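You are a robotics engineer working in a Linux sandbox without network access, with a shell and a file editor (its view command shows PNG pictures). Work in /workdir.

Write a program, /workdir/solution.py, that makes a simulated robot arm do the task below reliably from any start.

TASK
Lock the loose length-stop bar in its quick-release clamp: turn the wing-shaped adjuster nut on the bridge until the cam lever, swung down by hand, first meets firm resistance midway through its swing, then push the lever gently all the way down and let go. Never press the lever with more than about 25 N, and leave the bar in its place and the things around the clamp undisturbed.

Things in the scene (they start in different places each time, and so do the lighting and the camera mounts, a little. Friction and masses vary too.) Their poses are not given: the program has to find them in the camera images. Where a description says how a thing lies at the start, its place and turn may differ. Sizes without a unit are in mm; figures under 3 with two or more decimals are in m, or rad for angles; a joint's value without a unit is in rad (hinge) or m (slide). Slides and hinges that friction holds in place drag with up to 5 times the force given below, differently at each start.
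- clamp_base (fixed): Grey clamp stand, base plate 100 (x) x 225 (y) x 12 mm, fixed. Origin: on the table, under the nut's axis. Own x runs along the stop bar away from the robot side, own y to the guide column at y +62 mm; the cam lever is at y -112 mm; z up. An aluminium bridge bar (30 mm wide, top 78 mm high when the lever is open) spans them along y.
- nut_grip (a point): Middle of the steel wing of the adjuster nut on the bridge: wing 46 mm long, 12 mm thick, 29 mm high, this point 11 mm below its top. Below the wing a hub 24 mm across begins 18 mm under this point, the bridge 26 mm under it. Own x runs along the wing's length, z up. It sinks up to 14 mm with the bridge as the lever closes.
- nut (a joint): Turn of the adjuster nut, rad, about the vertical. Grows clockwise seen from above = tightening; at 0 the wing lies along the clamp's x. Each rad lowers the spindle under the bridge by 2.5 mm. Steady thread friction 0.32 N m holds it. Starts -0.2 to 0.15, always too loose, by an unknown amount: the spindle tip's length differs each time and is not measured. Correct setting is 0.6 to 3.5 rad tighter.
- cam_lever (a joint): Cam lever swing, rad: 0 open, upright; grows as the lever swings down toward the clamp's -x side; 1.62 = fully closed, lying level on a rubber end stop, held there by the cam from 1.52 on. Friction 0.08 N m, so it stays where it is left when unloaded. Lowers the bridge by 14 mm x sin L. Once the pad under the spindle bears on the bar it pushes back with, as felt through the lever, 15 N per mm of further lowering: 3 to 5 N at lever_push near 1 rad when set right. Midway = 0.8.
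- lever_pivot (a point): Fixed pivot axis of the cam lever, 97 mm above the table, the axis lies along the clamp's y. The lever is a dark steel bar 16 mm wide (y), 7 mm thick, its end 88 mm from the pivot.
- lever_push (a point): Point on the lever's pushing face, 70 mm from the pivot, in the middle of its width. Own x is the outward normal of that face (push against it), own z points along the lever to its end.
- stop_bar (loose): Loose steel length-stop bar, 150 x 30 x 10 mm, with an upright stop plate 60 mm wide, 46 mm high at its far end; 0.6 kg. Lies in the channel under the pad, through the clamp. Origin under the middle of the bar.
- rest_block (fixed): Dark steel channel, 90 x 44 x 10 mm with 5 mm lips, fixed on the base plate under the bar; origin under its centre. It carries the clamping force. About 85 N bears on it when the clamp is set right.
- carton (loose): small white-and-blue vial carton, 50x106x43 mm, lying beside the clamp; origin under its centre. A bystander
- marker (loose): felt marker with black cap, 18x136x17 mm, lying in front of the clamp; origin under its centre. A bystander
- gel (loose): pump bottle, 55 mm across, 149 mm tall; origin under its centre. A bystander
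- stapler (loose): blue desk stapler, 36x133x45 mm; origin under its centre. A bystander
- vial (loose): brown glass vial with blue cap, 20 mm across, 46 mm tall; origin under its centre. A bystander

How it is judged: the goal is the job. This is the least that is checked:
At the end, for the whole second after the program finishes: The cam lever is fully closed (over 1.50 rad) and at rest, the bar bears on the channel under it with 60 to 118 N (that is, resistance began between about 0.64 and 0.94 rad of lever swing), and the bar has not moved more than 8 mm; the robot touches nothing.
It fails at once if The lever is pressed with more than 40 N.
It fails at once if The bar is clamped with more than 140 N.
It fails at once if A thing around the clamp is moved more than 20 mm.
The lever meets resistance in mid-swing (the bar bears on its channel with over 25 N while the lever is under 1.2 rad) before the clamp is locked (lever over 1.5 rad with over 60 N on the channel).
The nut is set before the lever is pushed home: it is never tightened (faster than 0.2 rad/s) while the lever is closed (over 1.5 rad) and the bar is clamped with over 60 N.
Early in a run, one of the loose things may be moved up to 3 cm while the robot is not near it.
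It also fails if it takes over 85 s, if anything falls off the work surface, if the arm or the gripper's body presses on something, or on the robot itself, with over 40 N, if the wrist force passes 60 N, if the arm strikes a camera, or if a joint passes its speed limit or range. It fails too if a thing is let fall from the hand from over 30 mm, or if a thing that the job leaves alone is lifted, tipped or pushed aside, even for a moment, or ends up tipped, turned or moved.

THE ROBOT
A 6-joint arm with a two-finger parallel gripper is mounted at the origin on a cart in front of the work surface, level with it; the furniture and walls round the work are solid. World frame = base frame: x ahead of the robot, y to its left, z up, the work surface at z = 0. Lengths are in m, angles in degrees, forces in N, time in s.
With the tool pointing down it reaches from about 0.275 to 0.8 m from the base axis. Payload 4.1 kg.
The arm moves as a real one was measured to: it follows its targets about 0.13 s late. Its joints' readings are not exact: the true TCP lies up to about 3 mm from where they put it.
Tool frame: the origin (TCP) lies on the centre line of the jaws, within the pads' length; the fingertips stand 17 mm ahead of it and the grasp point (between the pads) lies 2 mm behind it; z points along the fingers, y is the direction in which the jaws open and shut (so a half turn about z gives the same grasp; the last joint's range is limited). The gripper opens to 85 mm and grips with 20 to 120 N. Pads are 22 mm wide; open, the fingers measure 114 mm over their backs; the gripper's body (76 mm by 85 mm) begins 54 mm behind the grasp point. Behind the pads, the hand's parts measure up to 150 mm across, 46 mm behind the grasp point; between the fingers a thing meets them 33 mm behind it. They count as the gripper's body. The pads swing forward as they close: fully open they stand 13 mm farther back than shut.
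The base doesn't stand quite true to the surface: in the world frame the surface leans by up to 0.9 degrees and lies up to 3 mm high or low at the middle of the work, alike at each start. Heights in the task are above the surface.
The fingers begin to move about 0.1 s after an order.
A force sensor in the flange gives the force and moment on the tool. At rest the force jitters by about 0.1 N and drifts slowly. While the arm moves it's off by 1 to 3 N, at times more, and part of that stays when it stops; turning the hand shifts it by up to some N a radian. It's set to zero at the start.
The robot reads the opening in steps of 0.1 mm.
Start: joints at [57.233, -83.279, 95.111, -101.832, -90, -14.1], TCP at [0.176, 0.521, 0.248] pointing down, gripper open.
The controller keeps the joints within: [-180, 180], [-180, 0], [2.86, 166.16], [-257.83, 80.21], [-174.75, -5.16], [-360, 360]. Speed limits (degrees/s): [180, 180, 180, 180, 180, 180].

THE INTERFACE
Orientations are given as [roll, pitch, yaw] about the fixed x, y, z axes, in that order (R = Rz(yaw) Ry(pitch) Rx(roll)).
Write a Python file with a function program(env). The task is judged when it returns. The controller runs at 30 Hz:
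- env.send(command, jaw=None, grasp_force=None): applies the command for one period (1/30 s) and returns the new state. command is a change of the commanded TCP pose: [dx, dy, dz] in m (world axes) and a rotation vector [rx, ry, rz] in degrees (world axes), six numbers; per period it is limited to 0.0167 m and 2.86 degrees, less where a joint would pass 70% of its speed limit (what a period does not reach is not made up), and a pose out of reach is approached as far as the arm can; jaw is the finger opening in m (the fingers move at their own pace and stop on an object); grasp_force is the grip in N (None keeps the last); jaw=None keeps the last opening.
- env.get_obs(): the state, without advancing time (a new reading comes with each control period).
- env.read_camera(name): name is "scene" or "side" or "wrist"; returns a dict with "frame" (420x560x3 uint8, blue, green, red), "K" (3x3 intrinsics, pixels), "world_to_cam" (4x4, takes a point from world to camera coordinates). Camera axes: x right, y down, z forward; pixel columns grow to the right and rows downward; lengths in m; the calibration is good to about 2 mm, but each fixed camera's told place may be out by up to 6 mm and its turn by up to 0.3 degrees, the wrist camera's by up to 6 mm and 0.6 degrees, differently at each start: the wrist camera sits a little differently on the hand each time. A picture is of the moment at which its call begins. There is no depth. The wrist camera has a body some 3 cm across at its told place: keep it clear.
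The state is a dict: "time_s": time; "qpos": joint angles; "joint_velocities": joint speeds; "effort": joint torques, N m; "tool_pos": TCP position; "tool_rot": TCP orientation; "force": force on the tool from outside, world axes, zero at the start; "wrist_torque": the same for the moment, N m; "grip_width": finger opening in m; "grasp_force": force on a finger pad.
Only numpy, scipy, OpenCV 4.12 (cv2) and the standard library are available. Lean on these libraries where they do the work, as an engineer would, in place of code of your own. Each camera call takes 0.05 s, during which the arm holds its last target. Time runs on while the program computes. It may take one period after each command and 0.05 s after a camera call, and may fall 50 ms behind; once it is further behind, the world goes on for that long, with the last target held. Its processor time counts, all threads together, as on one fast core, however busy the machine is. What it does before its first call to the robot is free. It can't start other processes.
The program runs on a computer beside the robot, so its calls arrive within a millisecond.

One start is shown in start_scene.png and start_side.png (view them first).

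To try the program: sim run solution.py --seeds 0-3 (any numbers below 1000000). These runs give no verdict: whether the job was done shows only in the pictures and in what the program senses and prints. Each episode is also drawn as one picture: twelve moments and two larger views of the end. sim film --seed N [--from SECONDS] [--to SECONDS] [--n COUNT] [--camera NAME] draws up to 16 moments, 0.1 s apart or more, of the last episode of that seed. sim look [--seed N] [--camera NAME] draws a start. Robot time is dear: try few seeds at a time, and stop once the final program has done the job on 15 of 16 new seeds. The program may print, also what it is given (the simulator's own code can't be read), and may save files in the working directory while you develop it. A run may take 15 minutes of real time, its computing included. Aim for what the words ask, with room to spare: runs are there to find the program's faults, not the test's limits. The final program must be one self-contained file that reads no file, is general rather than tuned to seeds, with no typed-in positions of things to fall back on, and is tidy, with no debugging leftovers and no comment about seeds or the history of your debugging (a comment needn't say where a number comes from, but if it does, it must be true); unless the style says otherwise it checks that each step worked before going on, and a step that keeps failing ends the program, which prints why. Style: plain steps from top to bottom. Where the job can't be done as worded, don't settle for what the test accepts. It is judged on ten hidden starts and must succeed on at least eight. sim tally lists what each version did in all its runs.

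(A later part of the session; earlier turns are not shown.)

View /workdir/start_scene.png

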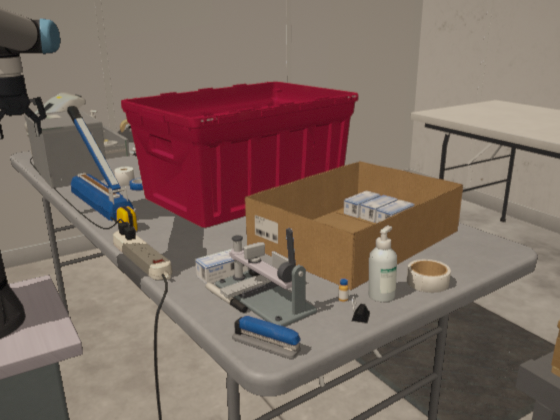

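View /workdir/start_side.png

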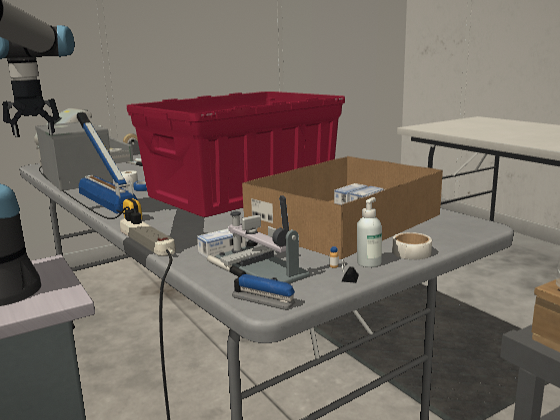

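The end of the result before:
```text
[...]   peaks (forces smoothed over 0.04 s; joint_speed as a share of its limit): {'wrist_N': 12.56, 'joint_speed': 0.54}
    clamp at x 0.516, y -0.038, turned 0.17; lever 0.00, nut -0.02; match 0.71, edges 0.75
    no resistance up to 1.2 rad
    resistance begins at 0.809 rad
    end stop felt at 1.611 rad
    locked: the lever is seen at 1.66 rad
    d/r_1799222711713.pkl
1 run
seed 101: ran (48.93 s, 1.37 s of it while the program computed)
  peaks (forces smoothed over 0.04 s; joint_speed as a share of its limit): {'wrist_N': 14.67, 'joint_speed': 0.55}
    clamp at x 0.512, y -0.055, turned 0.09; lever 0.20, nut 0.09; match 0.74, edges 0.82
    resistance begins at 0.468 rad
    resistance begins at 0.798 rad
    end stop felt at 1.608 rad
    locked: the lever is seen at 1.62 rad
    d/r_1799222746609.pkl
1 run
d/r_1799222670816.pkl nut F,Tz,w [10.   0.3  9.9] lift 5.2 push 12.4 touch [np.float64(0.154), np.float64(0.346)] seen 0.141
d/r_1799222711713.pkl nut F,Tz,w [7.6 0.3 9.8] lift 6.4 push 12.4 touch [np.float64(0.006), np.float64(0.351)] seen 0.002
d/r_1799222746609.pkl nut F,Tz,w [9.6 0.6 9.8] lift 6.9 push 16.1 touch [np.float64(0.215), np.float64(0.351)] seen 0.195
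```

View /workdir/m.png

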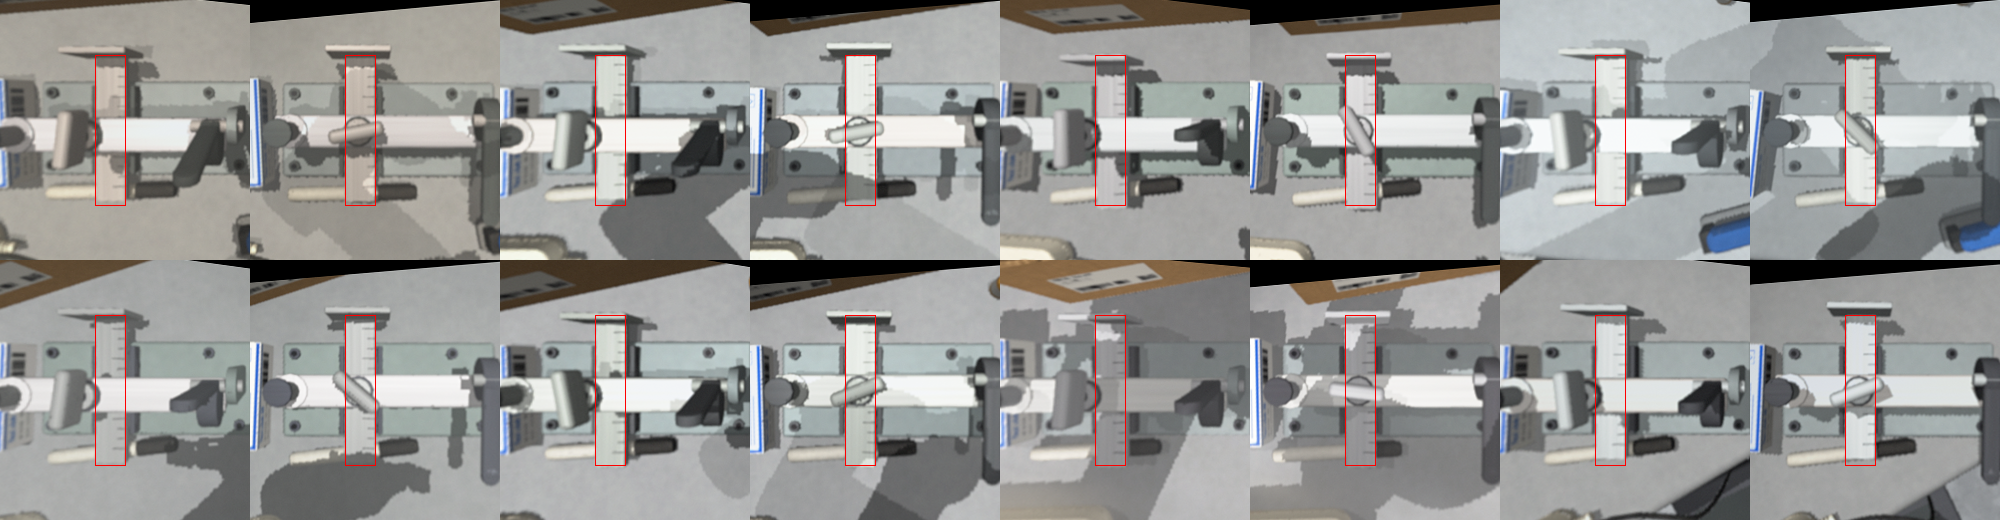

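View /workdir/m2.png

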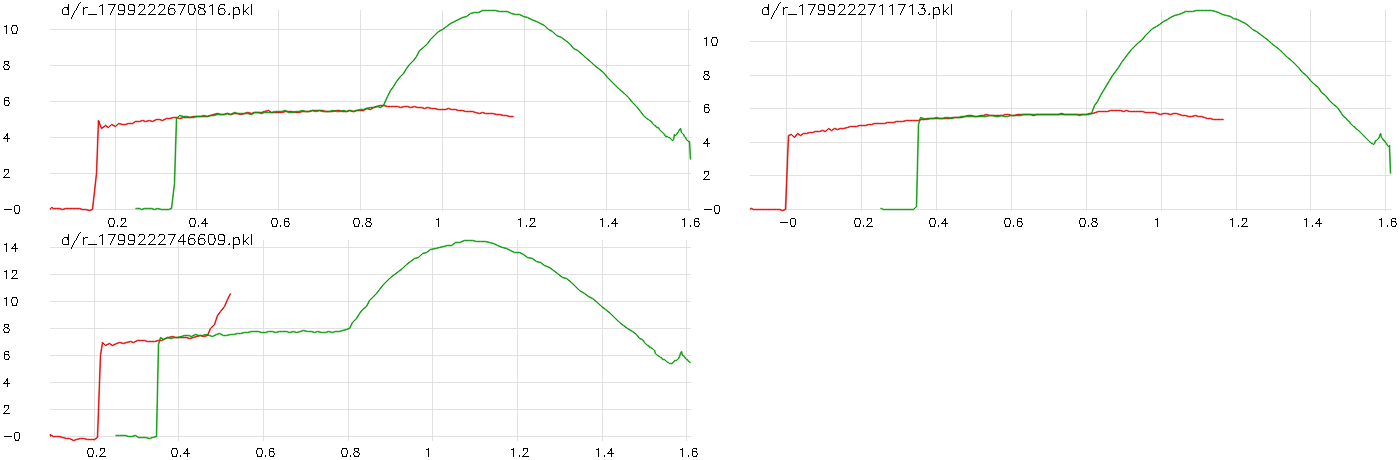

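```bash
cd /workdir; sed -n '1,45p;268,$p' solution.py; sim run solution.py --seeds 108-115 | grep -v -e printed; sim tally
```

```text
"""Lock the length-stop bar in its quick-release clamp.

The wrist camera finds the clamp. The hand then turns the nut and feels with shut
fingertips where the lever meets resistance, until that is midway through the swing.
Then it pushes the lever home. Units: m, rad, N, s, unless marked MM or degrees.
"""
import cv2
import numpy as np
from scipy.optimize import least_squares
from scipy.spatial import ConvexHull
from scipy.spatial.transform import Rotation as Rot

MM = 1e-3
DT = 1 / 30

# The clamp, in its own frame.
PIVOT = np.array([10, -112, 97]) * MM
LEVER_LENGTH, LEVER_HALF, PUSH_RADIUS = 88 * MM, 3.5 * MM, 70 * MM
BOLTS = [(38, 70), (38, -95), (-38, 70), (-38, -127)]   # mm
WING_TOP, WING_THICKNESS = 115 * MM, 12 * MM            # top with the lever open
CAM_THROW = 14 * MM
NUT_PITCH = 2.5 * MM        # per rad
MIDWAY, CLOSED = 0.8, 1.62

# The hand.
FINGERTIP, PAD_HALF = 17 * MM, 11 * MM
PAD_FRICTION = 1.1          # roughly; it only shapes the expected moment
FINGER_ROW = 262            # the fingers may hide the wrist picture below this row

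# The plan.
SURVEYS = [((0.46, -0.06, 0.34), 1.4),      # TCP and yaw for wide views of the table
           ((0.44, -0.16, 0.34), 0.7),
           ((0.42, 0.04, 0.36), 0.7)]
CLEAR = 0.22                # TCP height that clears the upright lever
FIRST_TURN = 2.15           # near the middle of the 0.6 to 3.5 rad that the nut may need
PROBE_FROM, PROBE_TO = 0.35, 1.2
TOLERANCE = 0.05            # of the lever angle at which resistance begins
TOUCH, FIRM = 0.15, 0.7     # rises of the wrist moment, N m: just felt, and firm
LEVER_LIMIT = 22.0          # N; any push on the lever stops here
ROUNDS = 3


class Failed(Exception):
    """A step did not work, and the job cannot go on."""

    trials = np.tile(state, (len(angles), 1))
    trials[:, index] = angles
    return angles[np.argmax([agreement(trial, views, part) for trial in trials])]


# ---------------------------------------------------------------- the arm

class Arm:
    """Moves the hand and reads its sensors in a chosen frame (at first the world's)."""

    def __init__(self, env):
        self.env, self.obs = env, env.get_obs()
        self.origin, self.axes = np.zeros(3), Rot.identity()
        self.zero_force, self.zero_moment = np.zeros(3), np.zeros(3)
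        self.pos, self.rot = self.measured()        # the commanded pose

    def set_frame(self, matrix):
        self.origin, self.axes = matrix[:3, 3], Rot.from_matrix(matrix[:3, :3])
        self.pos, self.rot = self.measured()

    def measured(self):
        back = self.axes.inv()
        return (back.apply(self.obs["tool_pos"] - self.origin),
                back * Rot.from_euler("xyz", self.obs["tool_rot"], degrees=True))

    def force(self):
        return self.axes.inv().apply(self.obs["force"] - self.zero_force)

    def moment(self):
        return self.axes.inv().apply(self.obs["wrist_torque"] - self.zero_moment)

    def step(self, pos, rot, **grip):
        turn = (rot * self.rot.inv()).as_rotvec(degrees=True)
        self.obs = self.env.send(np.r_[self.axes.apply(pos - self.pos), self.axes.apply(turn)], **grip)
        self.pos, self.rot = pos, rot

    def wait(self, seconds, **grip):
        for _ in range(round(seconds / DT)):
            self.step(self.pos, self.rot, **grip)

    def tare(self):
        """Come to rest and take the force and moment now read as zero."""
        self.wait(0.2)
        readings = []
        for _ in range(6):
            self.wait(DT)
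            readings.append((self.obs["force"], self.obs["wrist_torque"]))
        self.zero_force, self.zero_moment = np.mean(readings, axis=0)

    def move(self, pos, rot=None, speed=0.25, guard=None, **grip):
        """A smooth straight move. With a guard (N), back off and fail on meeting something."""
        start, start_rot = self.pos, self.rot
        way = np.asarray(pos) - start
        turn = np.zeros(3) if rot is None else (rot * start_rot.inv()).as_rotvec()
        for s in ease(max(0.4, 1.5 * np.linalg.norm(way) / speed, 1.1 * np.linalg.norm(turn))):
            self.step(start + s * way, Rot.from_rotvec(s * turn) * start_rot, **grip)
            if guard and np.linalg.norm(self.force()) > guard:
                self.move(start)
                raise Failed("the hand met something on its way")

    def hop(self, pos, rot, **grip):
        """Rise clear of the clamp, cross over, and come down carefully at pos."""
        above = np.r_[pos[:2], CLEAR]
        if self.pos[2] < CLEAR - MM:
            self.move(np.r_[self.pos[:2], CLEAR])
        self.move(above, rot, **grip)
        self.zero_force = self.obs["force"]
        self.move(pos + (0, 0, 0.5 * (CLEAR - pos[2])), guard=20)
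        self.move(pos, speed=0.1, guard=15)
        self.tare()
        if np.linalg.norm(self.measured()[0] - pos) > 2 * MM:
            raise Failed("the arm did not reach its place at the clamp")


def ease(seconds):
    """Shares of a move, one per period, that start and end gently."""
    s = np.linspace(0, 1, int(seconds / DT) + 2)[1:]
    return s * s * (3 - 2 * s)


# ---------------------------------------------------------------- the steps

def look(arm, mount, rot, target, distance=0.32):
    """Aim the wrist camera at target, a little above the picture's middle."""
    sight = mount[:3, :3] @ (0, -np.sin(0.2), np.cos(0.2))
    arm.move(target - rot.apply(mount[:3, 3] + distance * sight), rot, speed=0.4)
    arm.wait(0.33)
    return take_view(arm.env)


def locate_clamp(arm, mount):
    """Find the clamp from above, then fit it in views from several sides, which also
    shows how the camera sits on the hand."""
    arm.move(arm.pos + (0, 0, 0.09))
    for pos, yaw in SURVEYS:
        arm.set_frame(np.eye(4))
        arm.move(pos, hand(yaw), speed=0.45)
        arm.wait(0.33)
        views = [take_view(arm.env)]
        state, score = search_clamp(views[0])
        if score < 0.42:
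            continue
        arm.set_frame(clamp_pose(state))
        for angles in ((80, -15, 0), (35, 0, 12), (0, 22, 0), (-45, 0, 0), (0, 0, -18)):
            views.append(look(arm, mount, hand(*np.radians(angles)), np.array([0, -35, 70]) * MM))
        state = fit_clamp(state, views, (10, 6, 3))
        state[LEVER] = best_angle(state, views[2:4], LEVER, "handle", np.arange(0, 0.5, 0.04))
        state = fit_clamp(state, views, (5, 3, 2))
        shares = [agreement(state, views, part) for part in (None, "handle", "wing")]
        print(f"clamp at x {state[0]:.3f}, y {state[1]:.3f}, turned {state[5]:.2f}; lever "
              f"{state[LEVER]:.2f}, nut {state[NUT]:.2f}; match {score:.2f}, edges {min(shares):.2f}")
        if min(shares) > 0.4:
            return state
    raise Failed("the clamp was not found in the pictures")


def turn_nut(arm, nut, turn, lever):
    """Grip the wing and turn it clockwise by turn, yielding to sideways force."""
    yaw = -nut - np.pi * np.round((-nut - turn / 2) / np.pi)
    grip_at = np.array([0, 0, WING_TOP - CAM_THROW * np.sin(lever) - 6 * MM])
    arm.hop(grip_at, hand(yaw), jaw=40 * MM, grasp_force=120)

    def yielding_step(angle, **grip):
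        give = np.clip(arm.force() * 0.12 * MM, -6 * MM, 6 * MM) * DT
        arm.step(arm.pos + give, hand(angle), **grip)
        if np.linalg.norm(arm.force()) > 45:
            raise Failed("the nut pushed back too hard")

    def on_wing():
        return abs(arm.obs["grip_width"] - WING_THICKNESS) < 5 * MM

    try:
        for _ in range(20):
            yielding_step(yaw, jaw=0)
        if not on_wing():
            raise Failed("the fingers did not close on the wing")
        for s in np.r_[ease(0.5 + 1.1 * abs(turn)), np.ones(8)]:
            yielding_step(yaw - s * turn)
        if not on_wing():
            raise Failed("the wing did not turn with the hand")
    finally:
        arm.wait(0.4, jaw=40 * MM)
    return nut + turn


def push_radius(angle):
    """The fingertips slide outward along the lever as it swings. Their friction then adds
    to the level part of the push, which the wrist moment shows with little noise."""
    return PUSH_RADIUS + 9 * MM * (angle - MIDWAY)


def push_pose(angle):
    """The TCP that puts the edge of the shut fingertips on the lever's pushing face."""
    along, normal = lever_axes(angle)
    return PIVOT + push_radius(angle) * along + LEVER_HALF * normal + (PAD_HALF, 0, FINGERTIP)


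def push_step(arm, angle):
    """One period of pushing toward angle; returns the angle that the fingertips are at."""
    arm.step(push_pose(angle), hand())
    x, _, z = arm.measured()[0] - (PAD_HALF, 0, FINGERTIP) - PIVOT
    reached = np.arctan2(-x, z) + np.arcsin(LEVER_HALF / np.hypot(x, z))
    if np.linalg.norm(arm.force()) > LEVER_LIMIT:
        arm.move(push_pose(reached - 0.15))
        raise Failed(f"the lever resists too hard at {reached:.2f} rad")
    return reached


def fit_onset(angles, moments):
    """Explain the wrist moments as the lever's steady friction plus the cam's resistance
    from some onset on. Returns that onset, and the moment that the cam adds by the end."""
    gain = (np.cos(angles) + PAD_FRICTION * np.sin(angles)) / push_radius(angles)
    torques = moments / gain
    onsets = np.arange(angles[0], angles[-2], 0.004)
    cam = np.maximum(np.sin(angles) - np.sin(onsets[:, None]), 0) * np.cos(angles)
    centred = cam - cam.mean(axis=1, keepdims=True)
    stiffness = centred @ torques / (centred ** 2).sum(axis=1)
    best = (torques - stiffness[:, None] * cam).var(axis=1).argmin()
    return onsets[best], stiffness[best] * cam[best, -1] * gain[-1]


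def feel_onset(arm, lever):
    """Swing the lever down until it resists firmly. Returns the angle at which that began
    (PROBE_TO if it never did), and the angle to which the lever was pushed."""
    angle = lever - 0.1
    arm.hop(push_pose(angle), hand(), jaw=0, grasp_force=60)
    while -arm.moment()[1] < TOUCH:
        angle += 0.25 * DT
        if push_step(arm, angle) > lever + 0.15:
            raise Failed("the lever was not where it should be")
    felt, touched, onset, rise = [], angle, PROBE_TO, 0.0
    while angle < PROBE_TO and rise < FIRM:
        angle += 0.25 * DT
        reached = push_step(arm, angle)
        if reached > touched:
            felt.append((reached, -arm.moment()[1]))
        if len(felt) > 8:
            onset, rise = fit_onset(*np.transpose(felt[-40:]))
    if rise < TOUCH:
        print(f"no resistance up to {PROBE_TO} rad")
        return PROBE_TO, angle
    if rise < FIRM:         # only a late onset, where the cam is flat, resists weakly
        onset = max(onset, 1.0)
    print(f"resistance begins at {onset:.3f} rad")
    return onset, angle


def lift_lever(arm, lever):
    """Swing the lever back up, with the side of the leaning fingers under its end."""
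    rot = hand(lean_y=-0.55)

    def under(angle):
        along, normal = lever_axes(angle)
        return PIVOT + LEVER_LENGTH * along - LEVER_HALF * normal - rot.apply((PAD_HALF, 0, 3 * MM))

    start = lever + 0.15
    arm.hop(under(start) - (4 * MM, 0, 0), rot)
    arm.move(under(start))
    for s in ease(0.5 + 2 * (start - PROBE_FROM)):
        arm.step(under(start + s * (PROBE_FROM - start)), rot)
        if np.linalg.norm(arm.force()) > LEVER_LIMIT:
            raise Failed("the lever resists being lifted")
    arm.wait(0.2)
    arm.move(arm.pos - (25 * MM, 0, 0))
    return PROBE_FROM


def push_home(arm, angle):
    """Push the lever on, slowly at the last, until its end stop is felt."""
    last_stretch = []
    while angle < CLOSED + 0.1:
        angle += (0.3 if angle < 1.5 else 0.08) * DT
        reached = push_step(arm, angle)
        force = arm.force() @ lever_axes(reached)[1]
        if 1.45 < reached < 1.56:
            last_stretch.append(force)
        elif reached >= 1.56 and force > np.median(last_stretch) + 3:
            print(f"end stop felt at {reached:.3f} rad")
            return
    raise Failed("the lever's end stop was not felt")


def lock_clamp(env):
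    arm = Arm(env)
    mount = np.linalg.inv(env.read_camera("wrist")["world_to_cam"] @ pose(arm.rot, arm.pos))

    # 1. Find the clamp; from here on, work in its frame.
    state = locate_clamp(arm, mount)
    arm.set_frame(clamp_pose(state))
    lever, nut = state[LEVER], state[NUT]

    # 2. Turn the nut and try the lever, until resistance begins midway.
    turn = FIRST_TURN
    for rounds_left in reversed(range(ROUNDS)):
        nut = turn_nut(arm, nut, turn, lever)
        onset, lever = feel_onset(arm, lever)
        if abs(onset - MIDWAY) < TOLERANCE:
            break
        if not rounds_left:
            raise Failed("the nut could not be set")
        turn = CAM_THROW * (np.sin(onset) - np.sin(MIDWAY)) / NUT_PITCH
        lever = lift_lever(arm, lever)

    # 3. Push the lever home and let go.
    push_home(arm, lever)
    arm.move(np.r_[arm.pos[:2], CLEAR], speed=0.2)

    # 4. See that it stayed down.
    view = look(arm, mount, hand(lean_x=-0.3), PIVOT - (30 * MM, 0, 0))
    state[NUT] = nut
    lever = best_angle(state, [view], LEVER, "handle", np.arange(0.8, 1.7, 0.02))
    if lever < 1.5:
        raise Failed(f"the lever did not stay down: it is seen at {lever:.2f} rad")
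    print(f"locked: the lever is seen at {lever:.2f} rad")


def program(env):
    try:
        lock_clamp(env)
    except Failed as why:
        print(f"stopped: {why}")
seed 108: ran (48.89 s, 1.19 s of it while the program computed)
  peaks (forces smoothed over 0.04 s; joint_speed as a share of its limit): {'wrist_N': 11.82, 'joint_speed': 0.53}
    clamp at x 0.526, y -0.088, turned 0.05; lever 0.02, nut -0.09; match 0.62, edges 0.74
    resistance begins at 0.576 rad
    resistance begins at 0.798 rad
    end stop felt at 1.609 rad
    locked: the lever is seen at 1.62 rad
seed 109: ran (48.88 s, 1.21 s of it while the program computed)
  peaks (forces smoothed over 0.04 s; joint_speed as a share of its limit): {'wrist_N': 13.85, 'joint_speed': 0.52}
    clamp at x 0.535, y -0.207, turned -0.10; lever 0.07, nut -0.15; match 0.74, edges 0.84
    resistance begins at 0.655 rad
    resistance begins at 0.795 rad
    end stop felt at 1.609 rad
    locked: the lever is seen at 1.62 rad
seed 110: ran (47.92 s, 1.22 s of it while the program computed)
  peaks (forces smoothed over 0.04 s; joint_speed as a share of its limit): {'wrist_N': 13.18, 'joint_speed': 0.56}
    clamp at x 0.499, y -0.060, turned -0.04; lever 0.16, nut -0.06; match 0.68, edges 0.80
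    resistance begins at 0.744 rad
    resistance begins at 0.798 rad
    end stop felt at 1.615 rad
    locked: the lever is seen at 1.64 rad
seed 111: ran (31.92 s, 1.23 s of it while the program computed)
  peaks (forces smoothed over 0.04 s; joint_speed as a share of its limit): {'wrist_N': 10.02, 'joint_speed': 0.56}
    clamp at x 0.508, y -0.141, turned -0.21; lever 0.01, nut 0.09; match 0.66, edges 0.73
    resistance begins at 0.814 rad
    end stop felt at 1.611 rad
    locked: the lever is seen at 1.64 rad
seed 112: ran (50.61 s, 1.21 s of it while the program computed)
  peaks (forces smoothed over 0.04 s; joint_speed as a share of its limit): {'wrist_N': 12.93, 'joint_speed': 0.63}
    clamp at x 0.490, y 0.028, turned -0.28; lever 0.14, nut -0.12; match 0.75, edges 0.78
    no resistance up to 1.2 rad
    resistance begins at 0.830 rad
    end stop felt at 1.613 rad
    locked: the lever is seen at 1.64 rad
seed 113: ran (48.13 s, 1.23 s of it while the program computed)
  peaks (forces smoothed over 0.04 s; joint_speed as a share of its limit): {'wrist_N': 13.78, 'joint_speed': 0.61}
    clamp at x 0.495, y 0.026, turned -0.07; lever 0.11, nut -0.16; match 0.68, edges 0.79
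    resistance begins at 0.725 rad
    resistance begins at 0.796 rad
    end stop felt at 1.611 rad
    locked: the lever is seen at 1.66 rad
seed 114: ran (50.13 s, 1.2 s of it while the program computed)
  peaks (forces smoothed over 0.04 s; joint_speed as a share of its limit): {'wrist_N': 9.66, 'joint_speed': 0.52}
    clamp at x 0.527, y -0.131, turned 0.20; lever 0.15, nut -0.11; match 0.71, edges 0.77
    resistance begins at 1.000 rad
    resistance begins at 0.799 rad
    end stop felt at 1.607 rad
    locked: the lever is seen at 1.64 rad
seed 115: ran (31.51 s, 1.21 s of it while the program computed)
  peaks (forces smoothed over 0.04 s; joint_speed as a share of its limit): {'wrist_N': 12.45, 'joint_speed': 0.59}
    clamp at x 0.500, y 0.025, turned 0.03; lever 0.05, nut -0.09; match 0.68, edges 0.78
    resistance begins at 0.789 rad
    end stop felt at 1.611 rad
    locked: the lever is seen at 1.64 rad
seed 108 drawn, picture: /workdir/pics/film_35_108.png
seed 109 drawn, picture: /workdir/pics/film_35_109.png
seed 110 drawn, picture: /workdir/pics/film_35_110.png
seed 111 drawn, picture: /workdir/pics/film_35_111.png
seed 112 drawn, picture: /workdir/pics/film_35_112.png
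seed 113 drawn, picture: /workdir/pics/film_35_113.png
seed 114 drawn, picture: /workdir/pics/film_35_114.png
seed 115 drawn, picture: /workdir/pics/film_35_115.png
8 run
version 1, p0.py: 1 runs, on seeds 0; peak wrist force 0 N, highest fall 0 mm, largest shift of a thing to be left alone 1 mm
version 2, p1.py: 1 runs, on seeds 0; peak wrist force 2 N, highest fall 0 mm, largest shift of a thing to be left alone 1 mm
version 3, p2.py: 4 runs, on seeds 1-4; peak wrist force 2 N, highest fall 0 mm, largest shift of a thing to be left alone 1 mm
version 4, dev.py: 1 runs, on seeds 0; peak wrist force 10 N, highest fall 0 mm, largest shift of a thing to be left alone 1 mm
version 5, dev.py: 3 runs, on seeds 0-2; peak wrist force 17 N, highest fall 0 mm, largest shift of a thing to be left alone 1 mm
version 6, dev.py: 6 runs, on seeds 2-7; peak wrist force 16 N, highest fall 0 mm, largest shift of a thing to be left alone 1 mm
version 7, dev.py: 8 runs, on seeds 100-107; peak wrist force 15 N, highest fall 0 mm, largest shift of a thing to be left alone 1 mm
version 8, x1.py: 2 runs, on seeds 3,102; peak wrist force 13 N, highest fall 0 mm, largest shift of a thing to be left alone 1 mm
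version 9, x2.py: 1 runs, on seeds 101; peak wrist force 15 N, highest fall 0 mm, largest shift of a thing to be left alone 1 mm
version 10, solution.py as it stands: 8 runs, on seeds 108-115; peak wrist force 14 N, highest fall 0 mm, largest shift of a thing to be left alone 1 mm
```

View /workdir/pics/film_35_109.png

View /workdir/pics/film_35_112.png

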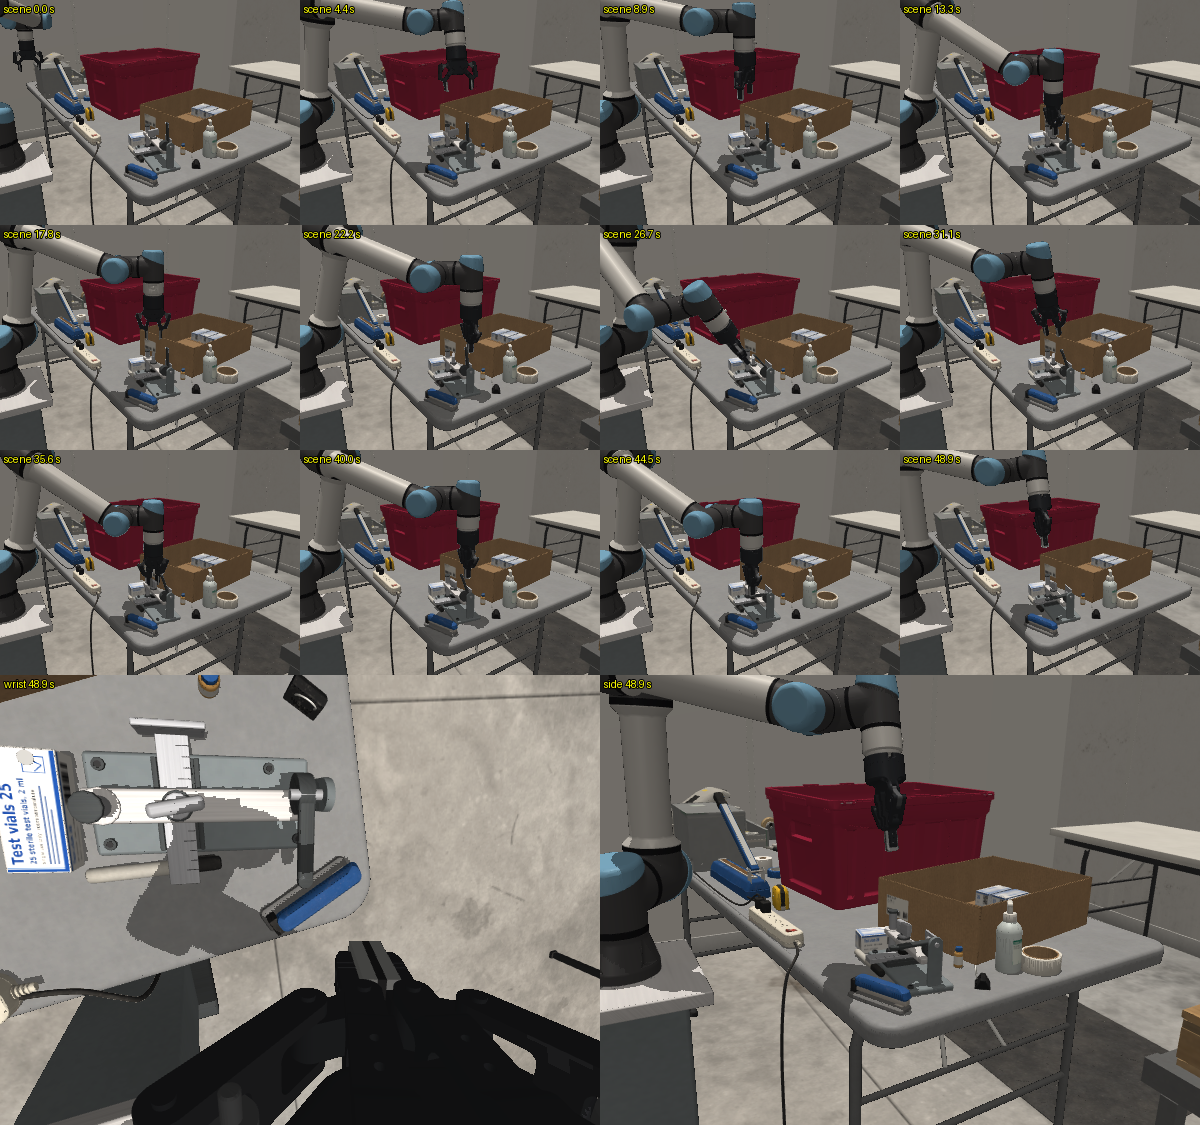

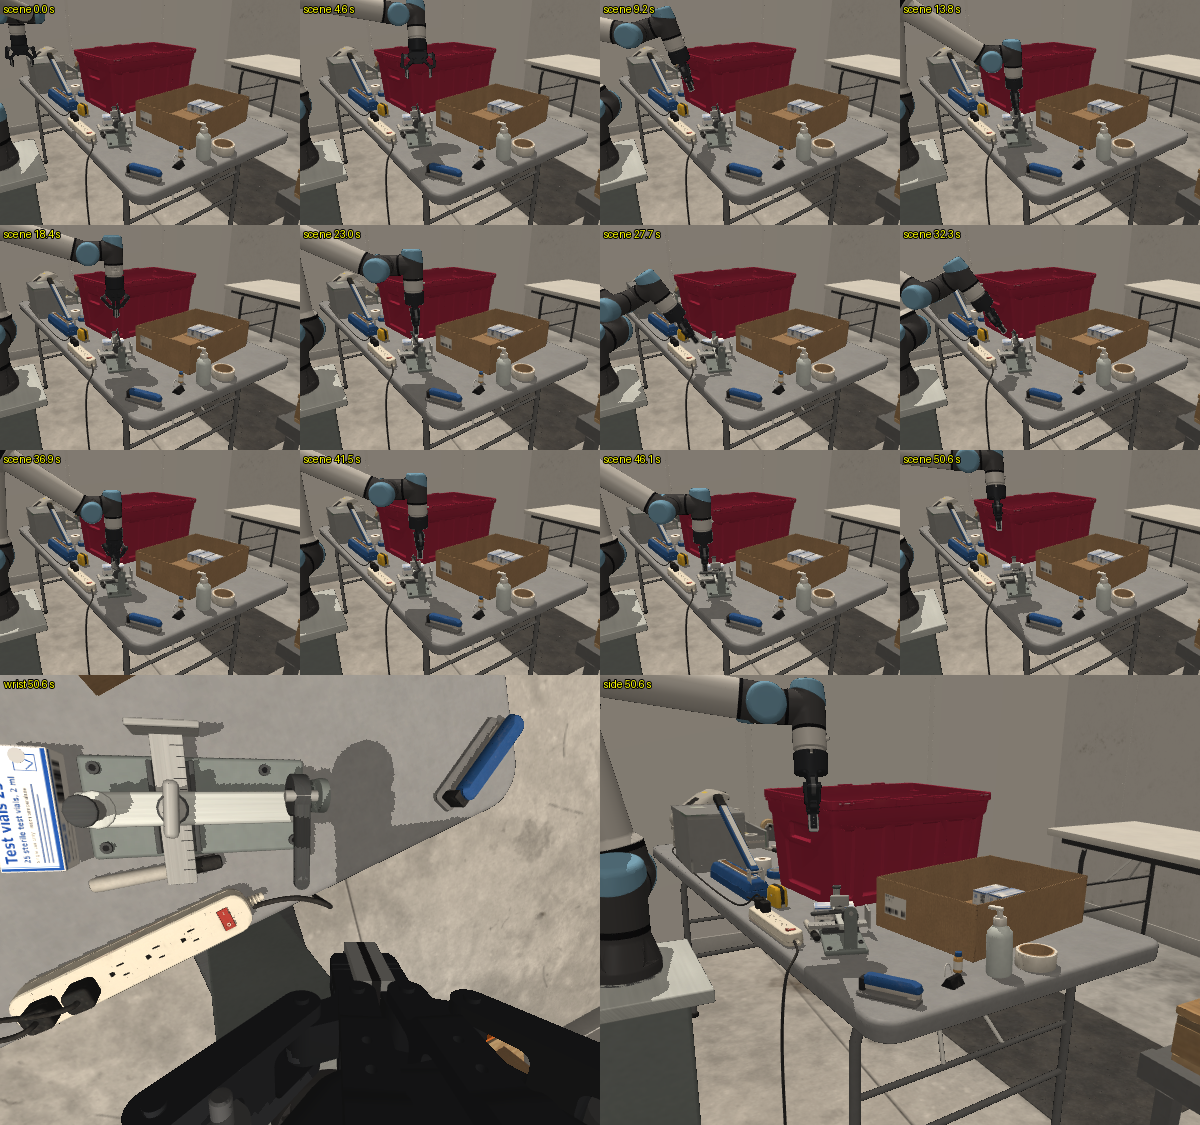

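```bash
cd /workdir; python3 - <<'E'
import pickle,glob,numpy as np
for f in sorted(glob.glob('d/r_*'))[4:]:
    L,V,ST=pickle.load(open(f,'rb'));q=np.array([o['qpos'] for o in L]);k=q[:,2].argmax();e=np.array([o['effort'] for o in L])
    a=np.radians(q[k,2]);print(ST[0][1][[0,1,5]].round(2),q[k].round(),'wrist1-to-upper-arm axis mm',round(392*np.sin(a)),'max effort',abs(e).max(0).round())
E
rm -f x1.py x2.py dev.py
```

```text
[ 0.51 -0.13  0.22] [ -53. -102.  118. -113.  -73.  -67.] wrist1-to-upper-arm axis mm 347 max effort [ 9. 44. 29.  4.  3.  1.]
[ 0.51 -0.04 -0.2 ] [ -48. -107.  146. -156.  -72.  -32.] wrist1-to-upper-arm axis mm 216 max effort [12. 39. 34.  4.  2.  1.]
[ 0.5  -0.06 -0.12] [ -52. -105.  144. -153.  -68.  -41.] wrist1-to-upper-arm axis mm 231 max effort [12. 39. 34.  4.  2.  1.]
[ 0.5  -0.04  0.09] [ -55.  -99.  145. -154.  -63.  -56.] wrist1-to-upper-arm axis mm 227 max effort [11. 35. 32.  4.  2.  1.]
[ 0.5  -0.13 -0.1 ] [ -51. -110.  125. -118.  -77.  -45.] wrist1-to-upper-arm axis mm 322 max effort [11. 37. 29.  3.  3.  1.]
[ 0.52 -0.08  0.  ] [ -56.  -96.  142. -156.  -64.  -51.] wrist1-to-upper-arm axis mm 240 max effort [11. 41. 33.  4.  2.  1.]
[ 0.51 -0.12  0.16] [ -58.  -92.  131. -142.  -61.  -64.] wrist1-to-upper-arm axis mm 298 max effort [10. 42. 31.  3.  2.  1.]
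[ 0.51 -0.06  0.09] [ -52.  -98.  138. -149.  -64.  -53.] wrist1-to-upper-arm axis mm 263 max effort [11. 40. 33.  4.  3.  1.]
[ 0.52 -0.04  0.17] [ -52.  -95.  140. -152.  -62.  -58.] wrist1-to-upper-arm axis mm 251 max effort [10. 38. 32.  4.  2.  1.]
[ 0.5  -0.19  0.18] [ -66.  -85.  127. -141.  -59.  -74.] wrist1-to-upper-arm axis mm 315 max effort [10. 47. 30.  3.  2.  1.]
[ 0.52 -0.1  -0.07] [ -46. -110.  125. -119.  -78.  -39.] wrist1-to-upper-arm axis mm 321 max effort [11. 40. 29.  3.  2.  1.]
[ 0.53 -0.09  0.03] [ -54.  -95.  136. -151.  -64.  -51.] wrist1-to-upper-arm axis mm 274 max effort [11. 42. 33.  4.  2.  1.]
[ 0.52 -0.01  0.06] [ -47. -101.  142. -153.  -66.  -46.] wrist1-to-upper-arm axis mm 240 max effort [11. 39. 33.  4.  2.  1.]
[ 0.48 -0.11 -0.44] [ -57. -114.  151. -155.  -74.  -28.] wrist1-to-upper-arm axis mm 193 max effort [13. 33. 35.  4.  1.  1.]
[ 0.5  -0.04  0.09] [ -56.  -98.  145. -155.  -62.  -57.] wrist1-to-upper-arm axis mm 223 max effort [11. 35. 32.  4.  2.  1.]
[ 0.52 -0.04  0.17] [ -53.  -94.  141. -154.  -62.  -58.] wrist1-to-upper-arm axis mm 246 max effort [10. 38. 32.  4.  2.  1.]
[ 0.51 -0.06  0.09] [ -51.  -98.  136. -148.  -64.  -52.] wrist1-to-upper-arm axis mm 271 max effort [11. 40. 33.  4.  3.  1.]
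```

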